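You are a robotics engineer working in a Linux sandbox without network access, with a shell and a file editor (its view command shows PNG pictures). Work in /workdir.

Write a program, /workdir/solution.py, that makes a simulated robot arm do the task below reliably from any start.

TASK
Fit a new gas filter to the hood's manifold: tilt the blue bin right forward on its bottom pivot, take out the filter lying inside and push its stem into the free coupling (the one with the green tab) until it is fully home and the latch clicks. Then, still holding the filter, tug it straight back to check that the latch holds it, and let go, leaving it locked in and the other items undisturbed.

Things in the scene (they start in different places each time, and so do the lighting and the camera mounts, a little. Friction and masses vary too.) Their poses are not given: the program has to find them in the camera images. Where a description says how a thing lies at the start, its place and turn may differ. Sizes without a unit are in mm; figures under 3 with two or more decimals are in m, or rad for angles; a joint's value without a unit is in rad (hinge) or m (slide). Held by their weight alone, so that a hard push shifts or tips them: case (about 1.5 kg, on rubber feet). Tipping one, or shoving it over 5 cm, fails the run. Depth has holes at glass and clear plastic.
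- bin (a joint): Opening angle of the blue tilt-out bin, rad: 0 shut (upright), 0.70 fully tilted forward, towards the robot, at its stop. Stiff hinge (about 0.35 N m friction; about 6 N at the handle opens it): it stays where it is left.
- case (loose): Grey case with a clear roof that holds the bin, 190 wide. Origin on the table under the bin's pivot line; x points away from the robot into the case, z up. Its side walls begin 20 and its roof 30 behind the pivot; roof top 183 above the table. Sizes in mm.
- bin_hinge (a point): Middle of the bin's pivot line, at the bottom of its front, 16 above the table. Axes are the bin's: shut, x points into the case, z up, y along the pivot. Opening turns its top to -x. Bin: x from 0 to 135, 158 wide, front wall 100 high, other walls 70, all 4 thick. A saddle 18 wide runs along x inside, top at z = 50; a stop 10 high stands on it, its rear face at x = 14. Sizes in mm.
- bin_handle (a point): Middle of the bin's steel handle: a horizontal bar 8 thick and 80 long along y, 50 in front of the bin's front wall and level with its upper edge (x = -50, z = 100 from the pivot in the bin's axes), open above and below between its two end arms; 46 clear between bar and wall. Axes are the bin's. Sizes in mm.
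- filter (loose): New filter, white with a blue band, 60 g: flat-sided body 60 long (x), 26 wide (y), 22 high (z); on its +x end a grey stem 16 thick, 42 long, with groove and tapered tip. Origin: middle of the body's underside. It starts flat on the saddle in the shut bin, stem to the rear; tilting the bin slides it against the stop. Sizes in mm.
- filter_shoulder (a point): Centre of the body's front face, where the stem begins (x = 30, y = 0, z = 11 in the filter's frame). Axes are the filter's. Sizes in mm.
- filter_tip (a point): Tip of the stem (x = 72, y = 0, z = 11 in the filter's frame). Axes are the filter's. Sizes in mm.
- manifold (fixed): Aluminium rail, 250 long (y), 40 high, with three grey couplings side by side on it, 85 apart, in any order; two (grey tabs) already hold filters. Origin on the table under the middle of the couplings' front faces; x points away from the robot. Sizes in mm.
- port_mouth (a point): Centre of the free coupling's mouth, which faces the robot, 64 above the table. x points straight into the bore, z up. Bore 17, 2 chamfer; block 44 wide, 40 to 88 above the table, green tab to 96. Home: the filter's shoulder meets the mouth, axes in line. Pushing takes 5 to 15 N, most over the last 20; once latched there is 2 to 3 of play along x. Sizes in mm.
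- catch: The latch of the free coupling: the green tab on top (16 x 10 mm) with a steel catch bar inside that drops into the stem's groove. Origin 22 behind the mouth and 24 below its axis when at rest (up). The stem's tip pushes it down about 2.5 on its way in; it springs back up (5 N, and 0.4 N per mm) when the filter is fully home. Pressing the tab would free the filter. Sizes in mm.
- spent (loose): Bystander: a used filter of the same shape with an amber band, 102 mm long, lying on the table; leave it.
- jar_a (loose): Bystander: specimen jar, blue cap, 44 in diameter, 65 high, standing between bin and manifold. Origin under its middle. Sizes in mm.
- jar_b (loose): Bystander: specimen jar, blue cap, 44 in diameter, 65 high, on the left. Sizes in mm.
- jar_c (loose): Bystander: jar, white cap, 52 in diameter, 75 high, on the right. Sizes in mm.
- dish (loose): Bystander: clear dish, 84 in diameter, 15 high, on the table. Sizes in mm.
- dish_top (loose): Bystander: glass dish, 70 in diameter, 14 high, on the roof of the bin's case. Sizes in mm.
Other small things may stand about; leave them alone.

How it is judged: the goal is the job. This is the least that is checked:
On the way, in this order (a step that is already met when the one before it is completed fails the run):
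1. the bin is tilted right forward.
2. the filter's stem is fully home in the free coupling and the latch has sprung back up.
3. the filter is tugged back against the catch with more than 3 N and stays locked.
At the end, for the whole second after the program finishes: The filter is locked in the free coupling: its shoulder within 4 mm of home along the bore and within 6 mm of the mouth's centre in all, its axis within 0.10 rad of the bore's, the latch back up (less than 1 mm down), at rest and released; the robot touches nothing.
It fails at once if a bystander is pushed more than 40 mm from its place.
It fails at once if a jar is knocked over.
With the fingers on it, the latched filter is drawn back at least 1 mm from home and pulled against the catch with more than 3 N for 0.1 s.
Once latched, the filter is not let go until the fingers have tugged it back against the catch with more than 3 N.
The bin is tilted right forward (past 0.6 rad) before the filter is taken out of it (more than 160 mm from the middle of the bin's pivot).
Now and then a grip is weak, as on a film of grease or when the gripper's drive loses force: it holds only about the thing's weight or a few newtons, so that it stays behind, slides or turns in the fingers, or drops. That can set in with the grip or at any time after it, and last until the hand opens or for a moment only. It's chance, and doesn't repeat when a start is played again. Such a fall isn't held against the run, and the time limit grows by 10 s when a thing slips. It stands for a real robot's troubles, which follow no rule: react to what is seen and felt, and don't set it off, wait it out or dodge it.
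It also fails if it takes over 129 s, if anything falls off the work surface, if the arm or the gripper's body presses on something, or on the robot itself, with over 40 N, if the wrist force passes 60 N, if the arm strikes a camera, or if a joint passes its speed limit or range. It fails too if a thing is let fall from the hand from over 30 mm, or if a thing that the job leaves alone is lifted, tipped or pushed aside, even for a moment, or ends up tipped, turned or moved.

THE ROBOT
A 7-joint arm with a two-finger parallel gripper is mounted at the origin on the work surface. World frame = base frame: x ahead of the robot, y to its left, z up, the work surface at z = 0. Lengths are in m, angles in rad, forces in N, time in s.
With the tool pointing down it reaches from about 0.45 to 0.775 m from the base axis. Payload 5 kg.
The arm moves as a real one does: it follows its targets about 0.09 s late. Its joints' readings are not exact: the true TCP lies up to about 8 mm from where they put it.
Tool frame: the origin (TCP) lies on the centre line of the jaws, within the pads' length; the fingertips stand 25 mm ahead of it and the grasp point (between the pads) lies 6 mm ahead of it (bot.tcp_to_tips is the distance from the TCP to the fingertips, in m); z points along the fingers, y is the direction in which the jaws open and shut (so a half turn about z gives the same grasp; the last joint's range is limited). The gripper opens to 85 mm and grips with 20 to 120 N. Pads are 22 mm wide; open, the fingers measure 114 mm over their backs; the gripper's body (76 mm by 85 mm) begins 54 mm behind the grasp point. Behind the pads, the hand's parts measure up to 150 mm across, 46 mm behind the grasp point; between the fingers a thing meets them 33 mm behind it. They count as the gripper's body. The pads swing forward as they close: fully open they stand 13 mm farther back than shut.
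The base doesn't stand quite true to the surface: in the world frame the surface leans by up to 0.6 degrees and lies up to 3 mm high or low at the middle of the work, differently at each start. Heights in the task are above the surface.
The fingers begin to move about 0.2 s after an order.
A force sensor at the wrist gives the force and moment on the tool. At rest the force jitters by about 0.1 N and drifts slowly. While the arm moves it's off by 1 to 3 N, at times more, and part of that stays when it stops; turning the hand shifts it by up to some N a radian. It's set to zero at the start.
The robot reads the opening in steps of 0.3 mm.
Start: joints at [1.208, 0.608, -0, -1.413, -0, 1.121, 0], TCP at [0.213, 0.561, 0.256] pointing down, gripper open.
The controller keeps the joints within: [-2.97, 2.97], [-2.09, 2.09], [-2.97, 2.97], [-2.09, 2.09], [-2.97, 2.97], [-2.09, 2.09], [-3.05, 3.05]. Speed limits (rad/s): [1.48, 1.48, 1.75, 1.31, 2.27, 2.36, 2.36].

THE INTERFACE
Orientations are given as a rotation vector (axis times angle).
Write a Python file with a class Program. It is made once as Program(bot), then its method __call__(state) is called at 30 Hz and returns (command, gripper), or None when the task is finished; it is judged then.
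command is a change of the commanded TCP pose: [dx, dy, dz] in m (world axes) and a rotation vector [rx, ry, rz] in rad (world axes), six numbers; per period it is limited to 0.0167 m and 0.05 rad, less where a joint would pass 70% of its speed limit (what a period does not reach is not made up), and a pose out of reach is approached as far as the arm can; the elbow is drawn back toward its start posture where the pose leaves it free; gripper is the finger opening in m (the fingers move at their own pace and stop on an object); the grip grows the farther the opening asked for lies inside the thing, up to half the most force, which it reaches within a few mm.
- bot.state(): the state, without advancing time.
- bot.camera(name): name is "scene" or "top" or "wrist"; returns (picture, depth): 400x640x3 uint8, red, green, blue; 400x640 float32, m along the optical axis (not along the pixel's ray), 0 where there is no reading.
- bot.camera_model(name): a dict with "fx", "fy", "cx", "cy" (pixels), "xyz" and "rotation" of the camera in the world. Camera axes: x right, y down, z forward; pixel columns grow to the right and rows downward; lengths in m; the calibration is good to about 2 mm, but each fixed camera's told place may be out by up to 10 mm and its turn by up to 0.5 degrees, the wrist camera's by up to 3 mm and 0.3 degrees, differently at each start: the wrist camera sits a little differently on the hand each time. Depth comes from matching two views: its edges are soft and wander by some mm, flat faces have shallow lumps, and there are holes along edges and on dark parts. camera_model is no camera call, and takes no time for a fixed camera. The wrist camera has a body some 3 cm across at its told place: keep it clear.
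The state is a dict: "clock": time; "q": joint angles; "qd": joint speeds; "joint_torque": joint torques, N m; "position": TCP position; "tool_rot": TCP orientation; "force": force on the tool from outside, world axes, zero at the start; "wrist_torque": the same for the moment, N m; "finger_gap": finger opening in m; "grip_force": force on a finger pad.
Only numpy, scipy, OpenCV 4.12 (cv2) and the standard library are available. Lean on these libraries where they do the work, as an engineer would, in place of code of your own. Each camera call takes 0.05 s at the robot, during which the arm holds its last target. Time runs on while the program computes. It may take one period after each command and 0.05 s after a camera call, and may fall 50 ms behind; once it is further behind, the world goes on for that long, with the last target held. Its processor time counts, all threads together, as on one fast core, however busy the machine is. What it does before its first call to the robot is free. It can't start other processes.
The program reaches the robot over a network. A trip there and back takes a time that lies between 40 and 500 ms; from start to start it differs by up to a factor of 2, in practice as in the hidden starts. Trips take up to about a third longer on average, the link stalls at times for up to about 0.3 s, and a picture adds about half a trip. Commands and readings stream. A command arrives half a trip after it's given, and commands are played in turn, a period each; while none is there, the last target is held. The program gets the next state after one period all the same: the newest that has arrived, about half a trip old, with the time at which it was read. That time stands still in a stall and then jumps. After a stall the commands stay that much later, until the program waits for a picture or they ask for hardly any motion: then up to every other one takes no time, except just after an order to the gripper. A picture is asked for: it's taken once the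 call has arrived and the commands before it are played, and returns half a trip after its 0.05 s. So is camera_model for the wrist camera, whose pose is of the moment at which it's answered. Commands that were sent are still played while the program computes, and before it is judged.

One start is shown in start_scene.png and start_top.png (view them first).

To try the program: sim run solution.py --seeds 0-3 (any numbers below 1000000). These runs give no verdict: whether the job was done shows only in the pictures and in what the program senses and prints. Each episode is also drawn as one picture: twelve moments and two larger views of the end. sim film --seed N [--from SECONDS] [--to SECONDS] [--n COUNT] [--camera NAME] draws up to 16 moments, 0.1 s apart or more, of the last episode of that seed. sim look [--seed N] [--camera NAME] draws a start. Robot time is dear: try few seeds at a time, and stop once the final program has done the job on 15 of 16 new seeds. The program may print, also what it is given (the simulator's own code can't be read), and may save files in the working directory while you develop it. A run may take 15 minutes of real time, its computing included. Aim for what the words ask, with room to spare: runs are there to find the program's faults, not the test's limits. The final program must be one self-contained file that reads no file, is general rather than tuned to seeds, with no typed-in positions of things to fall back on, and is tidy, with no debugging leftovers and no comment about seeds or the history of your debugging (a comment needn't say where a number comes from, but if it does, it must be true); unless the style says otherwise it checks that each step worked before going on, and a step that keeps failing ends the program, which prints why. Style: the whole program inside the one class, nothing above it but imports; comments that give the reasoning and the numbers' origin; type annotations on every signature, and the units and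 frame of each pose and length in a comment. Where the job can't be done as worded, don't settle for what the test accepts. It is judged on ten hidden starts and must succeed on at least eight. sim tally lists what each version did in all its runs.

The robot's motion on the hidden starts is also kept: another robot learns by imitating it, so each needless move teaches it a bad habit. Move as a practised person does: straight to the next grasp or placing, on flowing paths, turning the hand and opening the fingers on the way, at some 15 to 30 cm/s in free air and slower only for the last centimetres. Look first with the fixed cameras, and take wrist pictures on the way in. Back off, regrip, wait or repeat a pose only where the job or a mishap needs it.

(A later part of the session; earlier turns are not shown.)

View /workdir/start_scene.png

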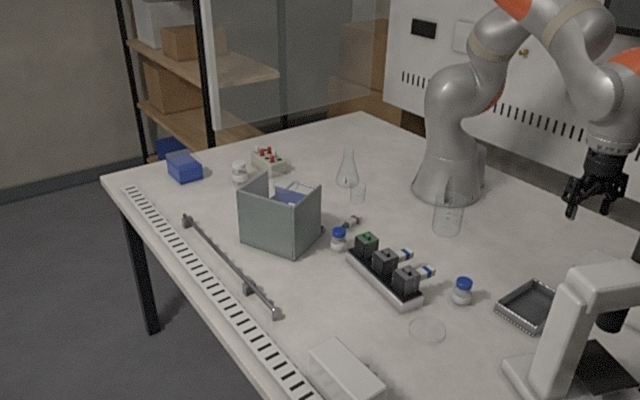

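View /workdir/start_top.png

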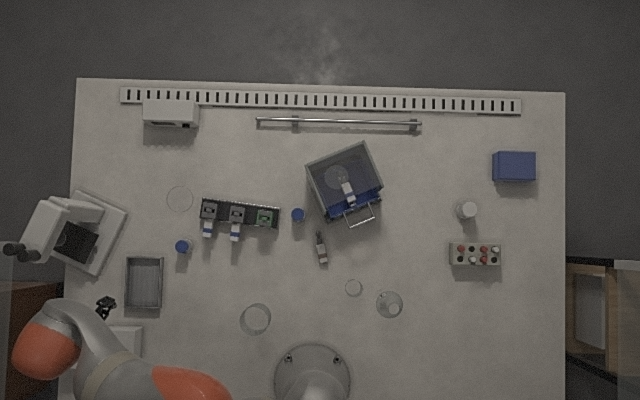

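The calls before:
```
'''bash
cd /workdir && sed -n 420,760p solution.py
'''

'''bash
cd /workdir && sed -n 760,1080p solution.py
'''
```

```text
        return float(np.arctan2(-self.tip_in_hand[2, 0], self.tip_in_hand[0, 0]))

    def at_depth(self, depth: float) -> np.ndarray:
        """The tool pose with the stem at that depth. A slant turns about the stem's head, whose
        widest part is 12 mm from the tip, or about the mouth until the head has reached it."""
        head = np.clip(depth, 0, 0.012)
        pitch, yaw = self.askew * [np.interp(depth, self.ASKEW_DEPTHS, most) for most in (self.MOST_PITCH, self.MOST_YAW)]
        slant = self.pose((depth - head, 0, 0), (0, pitch, yaw))  # port frame
        return self.port @ slant @ self.pose((head, 0, 0)) @ np.linalg.inv(self.tip_in_hand)

    def depth_at(self, tool: np.ndarray) -> float:
        """The stem's depth with the tool at that pose, if the filter has not slipped."""
        return float(self.local(self.port, (tool @ self.tip_in_hand)[:3, 3])[0])

    def pull(self) -> float:
        """The force with which the hand draws the filter out of the bore; negative for a push."""
        return float((self.state["force"] - self.rest_force) @ self.port[:3, 0])

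    def in_bore(self) -> bool:
        """Whether the held stem's tip is inside the free coupling."""
        x, y, z = self.local(self.port, (self.target @ self.tip_in_hand)[:3, 3])
        return 0 < x < self.HOME + 0.005 and np.hypot(y, z) < 0.012

    def in_bin(self) -> bool:
        """Whether the TCP is within the bin's outline, or 10 mm of it."""
        return bool(self.shape_distance(np.array([[0, 0.135, -0.079, 0.079, 0, 0.1, 0]]),
                                        self.local(self.bin_pose(), self.target[None, :3, 3]))[0] < 0.01)

    # ------------------------------------------------------------------ planning

    def bin_pose(self, tilt: Optional[float] = None) -> np.ndarray:
        """The bin's pose at that tilt, or at its present one."""
        return self.hinge @ self.pose(rotvec=(0, -(self.tilt if tilt is None else tilt), 0))

    def handle_arc(self) -> list[np.ndarray]:
        """Tool poses that carry the bar, 8 mm behind the fingertips, from where it is to the stop."""
        def grasp(tilt: float, sideways: float, outward: float) -> np.ndarray:
            bar = self.local(self.hinge, self.world(self.bin_pose(tilt), self.HANDLE))  # hinge frame
            return (self.hinge @ self.pose(bar, (0, outward, 0)) @ self.pose(rotvec=(sideways, 0, 0))
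                    @ self.pose((0, 0, self.bot.tcp_to_tips - 0.008), (0, 0, np.pi / 2)) @ self.DOWN)

        # The arc may end too near the base for an upright hand. Leaning along the bar is then
        # better than leaning outward, which brings the fingers nearer to the bin's front wall.
        leans = [(sideways, outward) for sideways in np.arange(-12, 13) * 0.05 for outward in np.arange(8) * 0.03]
        for lean in sorted(leans, key=lambda lean: np.hypot(lean[0], 4 * lean[1])):
            if self.reachable(grasp(self.BIN_STOP, *lean)):
                # The bar creeps in the pads by about 2 mm (0.02 rad) on the way, so the hand goes on by that.
                return [grasp(tilt, *lean) for tilt in np.linspace(self.tilt, self.BIN_STOP + 0.02, 12)]
        raise self.Failure("the bin's handle is out of reach")

    def grasps(self, pose: np.ndarray) -> list[np.ndarray]:
        """Reachable tool poses that grip the filter at `pose` by two opposite sides, best first."""
        sides = sorted(self.rolls(pose), key=lambda side: -side[2, 2])[:2]
        leans = self.LEAN + np.array([0, 0.04, 0.08, 0.12, 0.16, 0.2, -0.1, -0.2, -0.3, -0.44, -0.6, -0.8, -1.0])
        ends = [self.port @ self.pose((depth - self.TIP_X, 0, 0)) for depth in (-0.011, self.HOME + 0.005)]
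        good, awkward = [], []
        # Filter frame: with the fingertips at x = -8 mm the pads are near the centre of mass, and
        # the fingers stay 10 mm from the coupling. The pads' lowest corner (they are 22 mm wide)
        # is 4 mm above the underside, which covers the 3 mm by which the camera may be out.
        for side, roll, along, lean in product(sides, (0, 0.25, -0.25), (-0.008, -0.018), leans):
            tips = (along, 0, -0.007 + 0.011 * abs(np.sin(lean)) + 0.02 * abs(roll))
            hold = self.pose(tips, (0, lean, 0)) @ self.pose((0, 0, self.bot.tcp_to_tips - 0.001)) @ self.DOWN
            grasp = side @ self.pose(rotvec=(roll, 0, 0)) @ hold
            if grasp[2, 2] < -0.75 and self.reachable(grasp):
                # A hold in which the arm cannot do the whole push means a regrip on the table.
                (good if all(self.reachable(end @ hold) for end in ends) else awkward).append(grasp)
        return good + awkward

    def plan_grasp(self, pose: np.ndarray) -> tuple[np.ndarray, float]:
        """The best grasp (tool pose, opening) of the filter at `pose` for which the hand meets nothing."""
        # The table is taken 3 mm lower, as grasps() has allowed for the camera's error there already.
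        seen = self.solid & self.beyond_hand
        points = self.points[seen] - np.outer(self.heights[seen] < 0.004, (0, 0, 0.003))  # world
        points = points[np.linalg.norm((points - pose[:3, 3])[:, :2], axis=1) < np.where(points[:, 2] < 0.01, 0.06, 0.2)]
        points = points[self.filter_distance(self.local(pose, points)) > 0.004]
        points = points[np.unique(np.rint(points / 0.005), axis=0, return_index=True)[1]]
        # What lies outside this picture, or behind the hand, is known from the top camera.
        tall = self.tall + self.port[:3, 3]
        tall = tall[np.linalg.norm(tall - pose[:3, 3], axis=1) < 0.2]
        rows, columns, _ = self.pixels(tall)
        unseen = ~np.pad((self.beyond_hand & (self.depth > 0))[1:-1, 1:-1], 1)[rows, columns]
        # The clear roof and its dish give no depth: they are added as a slab, in the hinge frame.
        roof = np.mgrid[0.03:0.171:0.01, -0.095:0.096:0.01, 0.167:0.182:0.014].reshape(3, -1).T
        points = np.vstack([points, tall[unseen], self.world(self.hinge, roof)])
        tight = []
        for grasp, opening in product(self.grasps(pose), (0.046, 0.035)):
            room = min(self.hand_clearance(self.before(grasp, short), opening, points) for short in (0, 0.04, 0.09))
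            if room > 0.004:  # more than the camera may be out
                return grasp, opening
            tight.append((room, grasp, opening))
        room, grasp, opening = max(tight, key=lambda option: option[0], default=(-1, None, None))
        if room < -0.001:
            raise self.Failure("the filter lies where the hand cannot get at it")
        return grasp, opening

    def plan_entry(self) -> bool:
        """Chooses how the stem enters the mouth; returns whether the arm can reach all the way."""
        # The filter is 102 mm long, and a jar or a rack may stand nearer than that to the mouth. It
        # then goes in askew, its rear end swung up or aside, and straightens as the stem goes deeper.
        points = self.tall + self.port[:3, 3]  # world
        x, y, _ = self.local(self.port, points).T
        points = points[(x < -0.03) & (x > -0.2) & (np.abs(y) < 0.06)]
        points = np.vstack([points - (0, 0, lower) for lower in (0, 0.01, 0.02)])  # their sides too
        options = []
        for share, towards in [(0, 0), *product((0.25, 0.5, 0.75, 1), (0, 0.6, -0.6, 1.2, -1.2))]:
            self.askew = share * np.array([np.cos(towards), np.sin(towards)])
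            tools = [self.at_depth(depth) for depth in np.arange(-0.011, self.HOME + 0.005, 0.004)]
            if all(map(self.reachable, tools)):
                to_middle = self.tip_in_hand @ self.pose((-self.TIP_X, 0, 0))
                rooms = np.array([min(self.hand_clearance(tool, 0.026, points),
                                      self.filter_distance(self.local(tool @ to_middle, points)).min(initial=1))
                                  for tool in tools])
                options.append((np.sum(np.maximum(0.005 - rooms, 0) ** 2), self.askew))  # 5 mm: the top camera's blur
                if options[-1][0] == 0:
                    break
        self.askew = min(options, key=lambda option: option[0], default=(0, np.zeros(2)))[1]
        return bool(options)

    def hand_clearance(self, tool: np.ndarray, opening: float, points: np.ndarray) -> float:
        """Distance from the hand at that tool pose and opening to world points, two strays let pass."""
        # The +y half of the hand in the tool frame, from the task's sizes and wrist pictures.
        gap = opening * 500  # mm from the centre line to a pad
        hand = np.array([[-11, 11, gap, gap + 9, 5, 24, 0],  # fingertip
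                         [-11, 11, gap, gap + 15, -12, 5, 0],  # pad
                         [-13, 13, gap, gap + 32, -36, -12, 4],  # knuckle
                         [-19, 19, -gap, 55 + gap / 2, -90, -27, 4],  # links and palm
                         [-38, 38, -43, 43, -200, -48, 4],  # body
                         [63, 93, -23, 23, -133, -103, 0]]) / 1000  # camera
        folded = self.local(tool, points)
        folded[:, 1] = np.abs(folded[:, 1])
        return float(np.partition(self.shape_distance(hand, folded), 2)[2]) if len(points) > 2 else 1.0

    def bin_view(self) -> np.ndarray:
        """The tool pose 70 mm above the grasp of a filter that rests against the open bin's stop."""
        grasps = self.grasps(self.bin_pose(self.BIN_STOP) @ self.pose(self.ON_SADDLE))
        if not grasps:
            raise self.Failure("the inside of the bin is out of reach")
        return self.within_reach(self.raised(grasps[0], 0.07))

    def out_of_bin(self, goal: np.ndarray) -> list[np.ndarray]:
        """Tool poses that lead from the grasp in the bin towards the tool pose `goal`."""
        # Square off the saddle first, which also draws the stem out from under the roof. The hand
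        # rights itself as far as the elbow needs.
        lift = self.pose(0.075 * self.bin_pose()[:3, 2]) @ self.target
        lifts = [lift @ self.pose(rotvec=(0, -angle, 0)) for angle in np.arange(0, 0.4, 0.02)]
        lift = next(filter(self.reachable, lifts), self.within_reach(lift))
        # Then up in front of the roof, staying that high until the hand is past the case's side.
        front = np.array([-0.07, 0, self.OVER_CASE - 0.025])  # hinge frame
        clear = self.within_reach(self.hinge @ self.pose(front) @ self.DOWN)
        aside = abs(self.local(self.hinge, goal[:3, 3])[1])
        stages = [(min(0.17, 0.8 * aside), clear[2, 3])]  # distance from the case's middle, world z
        if aside > 0.27:
            stages.append((aside - 0.07, goal[2, 3] + 0.025))
        # It crosses 0.12 in front of the manifold: should it drop, then onto open table.
        route = [lift, clear]
        for reached, height in stages:
            corner = self.between(clear, goal, reached / aside)
            corner[:3, 3] = clear[:3, 3] + (goal - clear)[:3, 3] * reached / aside
            corner[:3, 3] -= self.port[:3, 0] * np.clip(self.local(self.port, corner[:3, 3])[0] + 0.12, 0, 0.05)
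            corner[2, 3] = height
            route.append(corner)
        return route

    def overhead(self, goal: np.ndarray) -> list[np.ndarray]:
        """Tool poses that lead straight up, across above what lies between, and down towards `goal`."""
        line = self.local(self.hinge, np.linspace(self.target[:3, 3], goal[:3, 3], 12))  # hinge frame
        height = max(self.target[2, 3], goal[2, 3])  # world z
        if np.linalg.norm((line[-1] - line[0])[:2]) > 0.08 or np.abs(goal - self.target)[:3, :3].max() > 0.6:
            by_case = ((np.abs(line[:, 1]) < 0.17) & (line[:, 0] > -0.15)).any()
            height = max(height, self.OVER_CASE if by_case else 0.17)  # the tabs stand 0.096 high
        return [self.within_reach(self.raised(pose, share * (height - pose[2, 3])))
                for pose, share in ((self.target, 0.7), (self.target, 1), (goal, 1), (goal, 0.7))]

    def free_spots(self) -> list[np.ndarray]:
        """Poses on the table with room for the filter and the hand, nearest to the coupling first."""
        offsets = np.mgrid[-0.23:-0.12:0.02, -0.24:0.25:0.02].reshape(2, -1).T  # port frame
        spots = [self.on_table(self.port @ self.pose((x, y, 0)), 0)
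                 for x, y in sorted(offsets, key=np.linalg.norm)]
        # Room along the whole filter: 55 mm covers the open fingers and the top camera's error.
        # The open bin's handle was not in that picture, so its middle is kept 110 mm away.
        bar = self.world(self.bin_pose(), self.HANDLE)
        return [spot for spot in spots if np.linalg.norm((spot[:3, 3] - bar)[:2]) > 0.11
                and self.clutter.query(self.world(spot, np.array([[-0.01, 0, 0], [0.05, 0, 0]]))[:, :2])[0].min() > 0.055]

    def reachable(self, tool: np.ndarray) -> bool:
        wrist = tool[:3, 3] - self.WRIST_TO_TCP * tool[:3, 2]
        return self.REACH[0] <= np.linalg.norm(wrist - self.SHOULDER) <= self.REACH[1]

    def within_reach(self, tool: np.ndarray) -> np.ndarray:
        """The tool pose, raised as far as the elbow's limit needs."""
        return next(filter(self.reachable, (self.raised(tool, rise) for rise in np.arange(0, 0.2, 0.005))), tool)

    # ------------------------------------------------------------------ moving

    def tool(self) -> np.ndarray:
        """The tool pose last read."""
        return self.pose(self.state["position"], self.state["tool_rot"])

    def step(self, target: np.ndarray) -> tuple[np.ndarray, float]:
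        """The command that makes the tool pose `target` the arm's target."""
        turn = Rotation.from_matrix(target[:3, :3] @ self.target[:3, :3].T).as_rotvec()
        command = np.concatenate([target[:3, 3] - self.target[:3, 3], turn])
        self.target = target
        return command, self.opening

    def pause(self, seconds: float) -> Steps:
        for _ in range(round(seconds / self.PERIOD)):
            yield self.step(self.target)

    def wait(self, ready: Callable[[], bool]) -> Steps:
        """Holds still until `ready`, at most 2 s: a slow trip, a stall and the fingers' own time."""
        deadline = self.state["clock"] + 2
        while not ready() and self.state["clock"] < deadline:
            yield self.step(self.target)

    def glide(self, poses: Sequence[np.ndarray], speed: float = BRISK, carrying: bool = False,
              until: Optional[Callable[[], bool]] = None, lift_off: bool = False,
              opening: Optional[float] = None, opening_at: float = 1.0) -> Steps:
        """Follows path(); returns False if `until` cut it short. `opening` is ordered at the share
        `opening_at` of the way, at the latest 5 periods before the end: the fingers take 0.2 s to start."""
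        targets = self.path(poses, speed, lift_off)
        at_start = self.state["force"]
        for index, target in enumerate(targets):
            if opening is not None and index >= min(opening_at * len(targets), len(targets) - 5):
                self.opening = opening
            if np.linalg.norm(self.state["force"]) > np.linalg.norm(at_start) + 30:
                raise self.Failure("the hand ran into something")
            if until and until():
                return False
            if carrying:
                self.check_hold()
            yield self.step(target)
        return True

    def path(self, poses: Sequence[np.ndarray], speed: float, lift_off: bool) -> np.ndarray:
        """Tool poses, one a period, that round the corners `poses` and come to rest on the last."""
        degree = min(2, len(poses))
        knots = np.pad(np.linspace(0, 1, len(poses) + 2 - degree), degree, mode="edge")
        spline = BSpline(knots, self.to_polar(np.array([self.target, *poses])), degree)
        places = np.linspace(0, 1, 150)
        polar = spline(places)
        samples = self.from_polar(polar)
        tcp = samples[:, :3, 3]
        wrist = tcp - self.WRIST_TO_TCP * samples[:, :3, 2]
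        stretch = np.sum((wrist - self.SHOULDER) ** 2, axis=1) - self.UPPER_ARM ** 2 - self.FOREARM ** 2
        elbow = np.arccos(np.clip(stretch / (2 * self.UPPER_ARM * self.FOREARM), -1, 1))
        pieces = np.diff(tcp, axis=0)
        lengths = np.linalg.norm(pieces, axis=1)
        swerves = np.linalg.norm(np.cross(pieces, np.gradient(pieces, axis=0)), axis=1) / (lengths + 1e-9)
        # A thing is eased out of its seat (the saddle's stop is 10 mm high); full speed comes after 5 cm.
        speeds = np.minimum(speed, 0.04 + 5 * np.cumsum(lengths)) if lift_off else speed
        turn_rate = max(4.3 * speed, 0.5)  # rad/s: 1.2 at a brisk pace
        # Each piece takes as long as its tightest limit needs. The limits on the wrist keep the
        # joints under 70% of their speeds, beyond which the controller drops part of a command.
        durations = np.max([
            lengths / speeds,
            np.linalg.norm(np.diff(wrist, axis=0), axis=1) / max(1.15 * speed, 0.15),  # m/s
            np.abs(np.diff(elbow)) / 0.65,  # rad/s
            np.linalg.norm(np.diff(polar[:, 3:], axis=0), axis=1) / turn_rate,
            np.abs(np.diff(polar[:, 1] + polar[:, 3])) / turn_rate,  # about the vertical
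            np.sqrt(swerves / 0.8),  # m/s2 sideways, in bends
        ], axis=0)
        times = np.append(0, np.cumsum(durations + 1e-6))
        # An even pace, smoothed over 0.43 s for a gentle start and stop.
        progress = np.cumsum(np.convolve(np.ones(int(times[-1] / self.PERIOD) + 1), np.hanning(15)[1:-1]))
        targets = self.from_polar(spline(np.interp(progress / progress[-1] * times[-1], times, places)))
        # Where a rounded corner cuts inside the elbow's reach, it is pushed out again.
        arm = targets[:, :3, 3] - self.WRIST_TO_TCP * targets[:, :3, 2] - self.SHOULDER
        targets[:, :3, 3] += arm * np.maximum((self.REACH[0] - 0.002) / np.linalg.norm(arm, axis=1, keepdims=True) - 1, 0)
        return targets

    def to_polar(self, poses: np.ndarray) -> np.ndarray:
        """Tool poses as rows of radius, bearing, z, and the hand's twist from the bearing, pitch and
        roll. Blending these keeps away from the base and from the last joint's limit."""
        x, y, z = poses[:, :3, 3].T
        bearing = np.arctan2(y, x)
        yaw, pitch, roll = Rotation.from_matrix((poses @ self.DOWN)[:, :3, :3]).as_euler("ZYX").T
        return np.column_stack([np.hypot(x, y), bearing, z, (yaw - bearing + np.pi) % (2 * np.pi) - np.pi, pitch, roll])

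    def from_polar(self, rows: np.ndarray) -> np.ndarray:
        """The inverse of to_polar()."""
        radius, bearing, z, twist, pitch, roll = rows.T
        poses = np.tile(np.eye(4), (len(rows), 1, 1))
        poses[:, :3, :3] = Rotation.from_euler("ZYX", np.column_stack([bearing + twist, pitch, roll])).as_matrix()
        poses[:, :3, 3] = np.column_stack([radius * np.cos(bearing), radius * np.sin(bearing), z])
        return poses @ self.DOWN

    def between(self, start: np.ndarray, end: np.ndarray, share: float) -> np.ndarray:
        """The tool pose that `share` of the way from `start` to `end`."""
        return self.from_polar(np.array([[1 - share, share]]) @ self.to_polar(np.array([start, end])))[0]

    # ------------------------------------------------------------------ seeing

    def look(self) -> Steps:
        """Takes a wrist picture once the arm, which follows 0.09 s late, has settled."""
        yield from self.pause(0.07)
        picture, depth = self.bot.camera("wrist")
        self.state = self.bot.state()
        self.target = self.tool()  # also makes good any part of a command that the controller dropped
        self.digest(picture, depth, self.wrist_lens, self.target @ self.wrist_mount)

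    def digest(self, picture: np.ndarray, depth: np.ndarray, lens: dict, camera: np.ndarray) -> None:
        """Keeps a picture from the camera pose `camera` as per-pixel points, colours and heights."""
        self.depth, self.lens, self.camera = depth, lens, camera
        rows, columns = np.indices(depth.shape)
        rays = np.dstack([(columns - lens["cx"]) / lens["fx"], (rows - lens["cy"]) / lens["fy"], np.ones(depth.shape)])
        self.rays = rays @ camera[:3, :3].T  # world
        self.points = camera[:3, 3] + self.rays * depth[..., None]  # world
        # Points on a step in depth float between two surfaces.
        steps = cv2.morphologyEx(cv2.medianBlur(depth, 3), cv2.MORPH_GRADIENT, np.ones((3, 3)))
        self.solid = steps < 0.04 * depth
        self.beyond_hand = (self.points - self.target[:3, 3]) @ self.target[:3, 2] > self.bot.tcp_to_tips + 0.005
        # The table is fitted in every picture: its lean and the camera's both show in it.
        flat = self.points[::5, ::5][depth[::5, ::5] > 0]
        flat = flat[np.hypot(flat[:, 0], flat[:, 1]) < 0.85]
        terms = np.column_stack([flat[:, :2], np.ones(len(flat))])
        plane = np.zeros(3)
        for margin in (0.025, 0.008, 0.004, 0.002):
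            near = np.abs(flat[:, 2] - terms @ plane) < margin
            plane = np.linalg.lstsq(terms[near], flat[near, 2], rcond=None)[0]
        self.table = self.frame(np.array([0, 0, plane[2]]), np.array([1, 0, 0]), np.append(-plane[:2], 1))
        self.heights = np.where(depth > 0, (self.points - self.table[:3, 3]) @ self.table[:3, 2], np.nan)
        # Colours are ratios, balanced so that the table is grey; the 20 mutes noise in dark parts.
        grey = picture[::5, ::5][np.abs(self.heights[::5, ::5]) < 0.004].mean(axis=0)
        red, green, blue = cv2.split(cv2.GaussianBlur(picture * (grey.mean() / grey).astype(np.float32), (0, 0), 0.7))
        self.greenness = (green - np.maximum(red, blue)) / (green + 20)
        self.green = self.coloured(self.greenness, 0.04)
        self.blue = self.coloured((blue - np.maximum(red, green)) / (blue + 20), 0.08)

    @staticmethod
    def coloured(strength: np.ndarray, least: float) -> np.ndarray:
        """Mask of a colour. Glare pales it, so an edge is put at half the strongest value near by."""
        return strength > np.maximum(least, cv2.dilate(strength, np.ones((5, 5))) / 2)

    def pixels(self, points: np.ndarray) -> tuple[np.ndarray, np.ndarray, np.ndarray]:
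        """Row, column and depth at which world points appear in the last picture."""
        x, y, z = np.moveaxis(self.local(self.camera, points), -1, 0)
        rows = np.rint(y / z * self.lens["fy"] + self.lens["cy"]).clip(0, self.depth.shape[0] - 1)
        columns = np.rint(x / z * self.lens["fx"] + self.lens["cx"]).clip(0, self.depth.shape[1] - 1)
        return rows.astype(int), columns.astype(int), z
```

```text

    def on_table(self, pose: np.ndarray, height: float) -> np.ndarray:
        """`pose` stood square to the table, `height` above it."""
        x, y, _ = self.local(self.table, pose[:3, 3])
        return self.frame(self.world(self.table, np.array([x, y, height])), pose[:3, 0], self.table[:3, 2])

    def survey(self) -> None:
        """Finds the case and the free coupling in the top camera's picture, to within some 15 mm."""
        self.wrist_lens = self.bot.camera_model("wrist")
        told = self.pose(self.wrist_lens["xyz"], self.wrist_lens["rotation"])
        self.wrist_mount = np.linalg.inv(self.target) @ told  # tool frame
        lens = self.bot.camera_model("top")
        self.digest(*self.bot.camera("top"), lens, self.pose(lens["xyz"], lens["rotation"]))
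        holes = cv2.morphologyEx((self.depth == 0).astype(np.uint8), cv2.MORPH_OPEN, np.ones((7, 7)))
        relief = cv2.medianBlur(np.nan_to_num(self.heights, nan=0.04).clip(0, 0.1).astype(np.float32), 3)
        self.find_case(holes)
        self.find_manifold(relief)
        # World x, y of all that stands on the table; glass shows as holes, placed at table level.
        feet = np.where(self.depth[..., None] > 0, self.points,
                        self.camera[:3, 3] - self.rays * self.camera[2, 3] / self.rays[..., 2:])
        self.clutter = KDTree(feet[::2, ::2][cv2.medianBlur(relief, 5)[::2, ::2] > 0.011][:, :2])
        # The tops of all that the hand might meet, but for the case and the bin, which will move. They
        # are kept as offsets from the port (world axes), so that they share in its corrections.
        tall = self.points[(self.heights > 0.04) & (self.heights < 0.2)]
        x, y, _ = self.local(self.hinge, tall).T
        self.tall = tall[(np.abs(x - 0.06) > 0.14) | (np.abs(y) > 0.11)] - self.port[:3, 3]

    def find_case(self, holes: np.ndarray) -> None:
        """The clear roof leaves a hole in the depth, 140 mm (measured) by 190 mm, 183 mm up."""
        x, y = np.mgrid[-35:36, -50:51] * 3  # mm from the roof's middle
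        roof = ((abs(x) <= 70) & (abs(y) <= 95)).astype(np.float32)
        _, _, stats, centres = cv2.connectedComponentsWithStats(holes)
        found = []
        for area, (column, row) in zip(stats[1:, cv2.CC_STAT_AREA], centres[1:].astype(int)):
            ray = self.rays[row, column]
            middle = self.camera[:3, 3] + ray * (0.183 - self.camera[2, 3]) / ray[2]  # world
            if area > 2000 and np.hypot(*middle[:2]) < 0.85:  # the roof covers some 3300 pixels
                found.append(self.match(holes.astype(np.float32), roof, 0.183, middle))
        score, pose = max(found, key=lambda result: result[0], default=(0, None))
        if score < 0.6:
            raise self.Failure("the case's roof is not to be seen from above")
        self.hinge = pose @ self.pose((-0.100, 0, self.PIVOT_HEIGHT - 0.183))  # the roof starts 30 mm in

    def find_manifold(self, relief: np.ndarray) -> None:
        """Matches the manifold's heights about the greenest raised spot, for each place of the free coupling."""
        raised = (self.heights > 0.03) & (self.heights < 0.12) & (np.linalg.norm(self.points[..., :2], axis=2) < 0.85)
        green = cv2.GaussianBlur(np.where(raised, self.greenness, 0).clip(0), (0, 0), 4)
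        spot = self.points[raised][green[raised].argmax()]  # world
        x, y = np.mgrid[-28:29, -75:76] * 3  # mm, port frame
        found = []
        for free in (-85, 0, 85):
            taken = [place - free for place in (-85, 0, 85) if place != free]
            heights = np.where((x > -3) & (x < 57) & (abs(y + free) < 125), 0.04, 0)  # rail
            for place in (0, *taken):
                heights[(x >= 0) & (x < 48) & (abs(y - place) < 22)] = 0.088  # block
            for place in taken:
                heights[(x >= -60) & (x < 0) & (abs(y - place) < 13)] = 0.075  # fitted filter
            found.append((*self.match(relief, heights.astype(np.float32), 0.07, spot), taken))
        score, pose, taken = max(found, key=lambda result: result[0])
        if score < 0.5:
            raise self.Failure("no manifold with a green coupling is to be seen from above")
        self.port = self.on_table(pose, self.PORT_HEIGHT)
        self.taken_y = np.array(taken) / 1000

    def match(self, image: np.ndarray, template: np.ndarray, height: float,
              around: np.ndarray) -> tuple[float, np.ndarray]:
        """Score and pose of a plan-view template (3 mm cells) laid over a per-pixel image: `height`
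        above the table, within 48 mm of the world point `around`, its x away from the robot."""
        half = np.array(template.shape) // 2
        size = half + 16
        grid = np.dstack([*np.mgrid[-size[0]:size[0] + 1, -size[1]:size[1] + 1] * 0.003, np.zeros(2 * size + 1)])

        def tried(yaw: float) -> tuple[float, np.ndarray, float]:
            plan = self.on_table(self.pose(around, (0, 0, yaw)), height)
            rows, columns, _ = self.pixels(self.world(plan, grid))
            scores = cv2.matchTemplate(image[rows, columns], template, cv2.TM_CCOEFF_NORMED)
            _, score, _, (column, row) = cv2.minMaxLoc(scores)
            return score, plan @ self.pose(grid[row + half[0], column + half[1]]), yaw

        rough = max(map(tried, np.radians(np.arange(-60, 61, 6))), key=lambda result: result[0])[2]
        return max(map(tried, rough + np.radians(np.arange(-3, 4))), key=lambda result: result[0])[:2]

    def find_handle(self) -> None:
        """Corrects the hinge from the shut bin's handle and the top of its front wall."""
        hinge = rough = self.on_table(self.hinge, self.PIVOT_HEIGHT)
        points = self.points[np.abs(self.heights - self.PIVOT_HEIGHT - self.HANDLE[2]) < 0.008]
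        x, y, _ = self.local(rough, points).T
        points = points[(x > -0.09) & (x < 0.03) & (np.abs(y) < 0.065)]  # leaves out the case's walls
        for noise in (0.01, 0.002):
            hinge = self.fit(hinge, points, lambda p: self.shape_distance(self.BIN_FRONT, p), (0, 1, 5), noise)
        if np.mean(np.abs(self.shape_distance(self.BIN_FRONT, self.local(hinge, points))) < 0.003) < 0.7:
            raise self.Failure("the bin's handle is not where the case is")
        # The top camera is out by about as much at the manifold.
        self.port = self.pose((hinge[:3, 3] - rough[:3, 3]) * (1, 1, 0)) @ self.port
        self.port = self.on_table(self.port, self.PORT_HEIGHT)
        self.hinge = hinge

    def find_tilt(self) -> None:
        """Measures the bin's tilt, and the hinge anew, as the case may have shifted."""
        points = self.points[self.solid & self.beyond_hand & (self.heights > 0.004)][::7]
        x, y, z = np.abs(self.local(self.hinge, points)).T
        points = points[(x < 0.15) & (y > 0.025) & (y < 0.087) & (z < 0.16)]  # either side of the filter

        # Only the inside is seen. With the walls thickened outward, none can be taken for its far face.
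        def distance(in_bin: np.ndarray) -> np.ndarray:
            return self.shape_distance(self.BIN_INSIDE, in_bin)

        def misfit(tilt: float) -> float:
            return float(np.minimum(np.abs(distance(self.local(self.bin_pose(tilt), points[::8]))), 0.005).sum())

        seen = self.bin_pose(min(np.linspace(0, self.BIN_STOP, 15), key=misfit))
        for noise in (0.004, 0.001):
            seen = self.fit(seen, points, distance, range(6), noise)
        self.tilt = float(np.arcsin(seen[:3, 0] @ self.table[:3, 2]))
        self.hinge = seen @ self.pose(rotvec=(0, self.tilt, 0))

    def find_port(self) -> None:
        """Corrects the port from the green strips, which start at the mouth 20 mm to either side."""
        level = np.abs(self.heights - self.PORT_HEIGHT - self.STRIP_Z) < 0.003
        level[level] = np.linalg.norm(self.points[level] - self.port[:3, 3], axis=1) < 0.09
        points = self.points[self.green & level]
        if len(points) < 100:
            raise self.Failure("the green coupling is not in the wrist camera's view")
        top = np.median(self.local(self.table, points)[:, 2])  # above the table
        port = self.on_table(self.port, top - self.STRIP_Z)
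        middle = np.percentile(self.local(port, points)[:, 1], (5, 95)).mean()
        # Colour edges are sharper than depth's: each green pixel's ray is cut with the strips' plane.
        rays = self.rays[self.green & ~(self.heights > top + 0.003)] @ port[:3, :3]  # port frame, without the tab
        eye = self.local(port, self.camera[:3, 3])
        x, y, _ = (eye + rays * (self.STRIP_Z - eye[2]) / rays[:, 2:]).T
        strips = (np.abs(np.abs(y - middle) - 0.020) < 0.006) & (np.abs(x) < 0.07)
        x, y, side = x[strips], y[strips], np.sign(y[strips] - middle)
        if min(np.sum(side < 0), np.sum(side > 0)) < 40:
            raise self.Failure("the green coupling's strips cannot be made out")
        fronts, backs = np.transpose([np.percentile(x[side == which], (0.5, 99.5)) for which in (-1, 1)])
        front = fronts.mean()
        # Should glare hide the strips' ends, the block's edge in the depth serves instead.
        block = self.local(port, self.points[level & self.solid])
        edge = np.percentile(block[np.abs(block[:, 1] - middle) < 0.018, 0], 1)
        if abs(edge - front) > 0.003:
            front = edge
        inner = (x > fronts.max() + 0.002) & (x < backs.min() - 0.002)
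        # Strips cut short by the picture's edge would give a worse heading than the top camera did.
        if backs.min() - fronts.max() > 0.015:
            terms = np.column_stack([np.ones_like(x), x - front, side])
            across, slope, _ = np.linalg.lstsq(terms[inner], y[inner], rcond=None)[0]
        else:
            across, slope = (y[side < 0].mean() + y[side > 0].mean()) / 2, 0
        self.port = port @ self.pose((front, across, 0), (0, 0, np.arctan(slope)))

    def seen_depth(self, expected: float) -> float:
        """The stem's depth, from the band on the body's top; NaN if no body is before the mouth."""
        # The port frame, slanted as the filter is at the expected depth.
        slanted = self.at_depth(expected) @ self.tip_in_hand @ self.pose((-expected, 0, 0))
        x, y, z = self.local(slanted, self.points[self.solid]).T
        top = (x > -0.105) & (x < -0.01) & (np.abs(y) < 0.008) & (np.abs(z - 0.010) < 0.008)
        band = top & self.blue[self.solid]
        if band.sum() > 40:
            return float(np.percentile(x[band], (5, 95)).mean() + self.TIP_X - self.BAND_X)
        # If glare hides the band, the rear edge serves; its depth ends about 3 mm early (measured).
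        return float(np.percentile(x[top], 1) + self.TIP_X - self.BODY[0, 0] - 0.003) if top.sum() > 200 else np.nan

    def find_loose_filter(self) -> Optional[np.ndarray]:
        """The pose of the filter: on the bin's saddle, or wherever a blue band leads to one."""
        region = self.solid & self.beyond_hand & (self.heights > 0.004)
        points = self.points[region]
        x, y, z = self.local(self.port, points).T
        fitted = (np.abs(x + 0.03) < 0.05) & (z > -0.02) & (np.abs(y[:, None] - self.taken_y).min(axis=1) < 0.03)
        region[region] = ~fitted & (self.shape_distance(self.BIN, self.local(self.bin_pose(), points)) > 0.004)
        return self.best_filter([*self.band_guesses(region), self.bin_pose() @ self.pose(self.ON_SADDLE)], region)

    def find_held_filter(self) -> bool:
        """Measures how the filter sits in the hand; returns whether it could be seen."""
        region = self.solid & (np.linalg.norm(self.points - self.target[:3, 3], axis=2) < 0.11)
        region[region] = np.abs(self.local(self.target, self.points[region])[:, 1]) < 0.018
        expected = self.target @ self.tip_in_hand @ self.pose((-self.TIP_X, 0, 0))
        guesses = [expected, expected @ self.QUARTER_ROLL, *self.band_guesses(region)]
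        # The pads sink in by about 1 mm, so a gap of 23 mm parts the body's two widths.
        across = 1 if self.state["finger_gap"] > 0.023 else 2
        pose = self.best_filter([guess for guess in guesses if abs(guess[:3, across] @ self.target[:3, 1]) > 0.8], region)
        if pose is not None:
            self.note_hold(pose)
        return pose is not None

    def band_guesses(self, region: np.ndarray) -> list[np.ndarray]:
        """Rough filter poses about the blue patches within a pixel mask that could be its band."""
        blue = cv2.morphologyEx((region & self.blue).astype(np.uint8), cv2.MORPH_OPEN, np.ones((3, 3)))
        _, labels, stats, _ = cv2.connectedComponentsWithStats(blue)
        guesses = []
        for label in 1 + np.flatnonzero(stats[1:, cv2.CC_STAT_AREA] > 40):
            band = self.points[labels == label]
            if 0.015 < np.linalg.norm(np.ptp(band, axis=0)) < 0.055:  # the band is 14 x 26 x 22 mm
                face = self.largest_face(band)
                # The face in view is a wide one, 11 mm off the axis, or a narrow one, 13 mm off it.
                for offset, roll in ((0.011, np.eye(4)), (0.013, self.QUARTER_ROLL)):
                    middle = self.pose((-self.BAND_X, 0, -offset)) @ roll
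                    guess = max((face @ self.pose(rotvec=(0, 0, yaw)) @ middle for yaw in np.arange(24) * np.pi / 12),
                                key=self.agreement)
                    if self.agreement(guess) > 0.5:
                        guesses.append(guess)
        return guesses

    def best_filter(self, guesses: Sequence[np.ndarray], region: np.ndarray) -> Optional[np.ndarray]:
        """Fits the filter to the points of a pixel mask from each guessed pose; the best fit, if good."""
        points, blue = self.points[region], self.points[region & self.blue]
        best, most = None, 0
        for pose in guesses:
            near = points[np.linalg.norm(points - pose[:3, 3], axis=1) < 0.08]
            for margin in (0.008, 0.003):
                close = near[self.filter_distance(self.local(pose, near)) < margin]
                if len(close) > 150:
                    pose = self.fit(pose, close, self.filter_distance, range(6), 0.0007)
            fitting = np.sum(np.abs(self.filter_distance(self.local(pose, near))) < 0.0008)
            # Along the axis the band, if all of its 14 mm shows, tells more than the depth does.
            band = self.local(pose, blue)
            band = band[(np.abs(band[:, 0] - self.BAND_X) < 0.02) & (np.abs(band[:, 1:]) < 0.015).all(axis=1)
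                        & (np.abs(band[:, 1:]).min(axis=1) < 0.008), 0]
            if len(band) > 40 and 0.008 < np.ptp(ends := np.percentile(band, (5, 95))) < 0.016:
                pose = pose @ self.pose((ends.mean() - self.BAND_X, 0, 0))
            if fitting > max(most, 150) and self.agreement(pose) > 0.7:
                best, most = pose, fitting
        return best

    def largest_face(self, points: np.ndarray) -> np.ndarray:
        """A pose amid the largest flat part of the world points (by RANSAC), z towards the camera."""
        a, b, c = points[np.random.default_rng(0).integers(len(points), size=(3, 60))]
        normals = np.cross(b - a, c - a)
        normals /= np.linalg.norm(normals, axis=1, keepdims=True) + 1e-12
        on_plane = (np.abs(points @ normals.T - (a * normals).sum(axis=1)) < 0.001) & normals.any(axis=1)
        face = points[on_plane[:, on_plane.sum(axis=0).argmax()]]
        centre = face.mean(axis=0)
        _, short, normal = np.linalg.svd(face - centre, full_matrices=False)[2]
        return self.frame(centre, short, normal * np.sign(normal @ (self.camera[:3, 3] - centre)))

    def agreement(self, pose: np.ndarray) -> float:
        """The share of spots along a filter at `pose`, on the side that faces the camera, where the
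        picture has the right depth, and no blue outside the band."""
        _, y, z = self.local(pose, self.camera[:3, 3])
        # Filter frame: the way out of that side, the way across it, and how far it is off the axis.
        if abs(y) > abs(z):
            out, across, offset = (0, np.sign(y), 0), (0, 0, 1), 0.013
        else:
            out, across, offset = (0, 0, np.sign(z)), (0, 1, 0), 0.011
        body = [(x, offset, side) for x in np.arange(-0.026, 0.027, 0.004) for side in (-0.007, 0, 0.007)]
        stem = [(x, 0.008, 0) for x in (0.034, 0.038, 0.042, 0.059, 0.062)]
        spots = np.array(body + stem) @ np.array([(1, 0, 0), out, across])
        rows, columns, depth = self.pixels(self.world(pose, spots))
        stray_blue = self.blue[rows, columns] & (np.abs(spots[:, 0] - self.BAND_X) > 0.010)
        return float(np.mean(~stray_blue & (np.abs(self.depth[rows, columns] - depth) < 0.004)))

    # ------------------------------------------------------------------ geometry

    def fit(self, start: np.ndarray, points: np.ndarray, distance: Callable[[np.ndarray], np.ndarray],
            free: Sequence[int], noise: float) -> np.ndarray:
        """The pose near `start` that lays a surface on world points. `distance` gives their distance
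        from it in its own frame, `free` picks from x, y, z and the three turns, and points much
        farther off than `noise` count little."""
        if len(points) < 30:
            raise self.Failure("the wrist camera does not see what the hand has come to")
        points = self.local(start, points[::len(points) // 800 + 1])

        def moved(values: np.ndarray) -> np.ndarray:
            change = np.zeros(6)
            change[list(free)] = values
            return self.pose(change[:3] * 0.01, change[3:] * 0.2)  # a unit of either moves points by about 10 mm

        best = least_squares(lambda values: distance(self.local(moved(values), points)) / noise,
                             np.zeros(len(free)), loss="cauchy", ftol=1e-4, max_nfev=25)
        return start @ moved(best.x)

    def filter_distance(self, points: np.ndarray) -> np.ndarray:
        """Signed distance of points in the filter frame from its surface."""
        x = points[:, 0]
        radial = np.hypot(points[:, 1], points[:, 2]) - np.interp(x, *self.STEM)
        return np.minimum(self.shape_distance(self.BODY, points), np.max([radial, x - self.TIP_X, -x], axis=0))

    @staticmethod
    def shape_distance(shape: np.ndarray, points: np.ndarray) -> np.ndarray:
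        """Signed distance of points from a shape, both in the same frame; negative inside."""
        low, high, radius = shape[:, 0:6:2, None], shape[:, 1:6:2, None], shape[:, 6:]
        beyond = np.abs(np.ascontiguousarray(points.T) - (low + high) / 2) - (high - low) / 2 + radius[:, None]
        outside = np.linalg.norm(np.maximum(beyond, 0), axis=1)
        return (outside + np.minimum(beyond.max(axis=1), 0) - radius).min(axis=0)

    def rolls(self, pose: np.ndarray) -> list[np.ndarray]:
        """A filter's pose at each quarter turn about its stem."""
        return [pose @ np.linalg.matrix_power(self.QUARTER_ROLL, quarters) for quarters in range(4)]

    def raised(self, pose: np.ndarray, rise: float) -> np.ndarray:
        """`pose` moved along the world's z."""
        return self.pose((0, 0, rise)) @ pose

    def before(self, grasp: np.ndarray, distance: float) -> np.ndarray:
        """The tool pose `distance` short of `grasp`, as nearly straight above as the pads' plane allows."""
        up = np.array([0, 0, 1]) - grasp[2, 1] * grasp[:3, 1]  # world
        return self.pose(distance * up / np.linalg.norm(up)) @ grasp

    @staticmethod
    def pose(xyz: Sequence[float] = (0, 0, 0), rotvec: Sequence[float] = (0, 0, 0)) -> np.ndarray:
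        matrix = np.eye(4)
        matrix[:3, :3] = Rotation.from_rotvec(rotvec).as_matrix()
        matrix[:3, 3] = xyz
        return matrix

    @staticmethod
    def frame(origin: np.ndarray, x_hint: np.ndarray, z_axis: np.ndarray) -> np.ndarray:
        """The pose at `origin` with that z axis and its x axis as near to `x_hint` as can be."""
        z = z_axis / np.linalg.norm(z_axis)
        y = np.cross(z, x_hint)
        y /= np.linalg.norm(y)
        return np.vstack([np.column_stack([np.cross(y, z), y, z, origin]), [0, 0, 0, 1]])

    @staticmethod
    def local(pose: np.ndarray, points: np.ndarray) -> np.ndarray:
        """World points in the frame of `pose`."""
        return (points - pose[:3, 3]) @ pose[:3, :3]

    @staticmethod
    def world(pose: np.ndarray, points: np.ndarray) -> np.ndarray:
        """Points in the frame of `pose`, in the world."""
        return points @ pose[:3, :3].T + pose[:3, 3]
```

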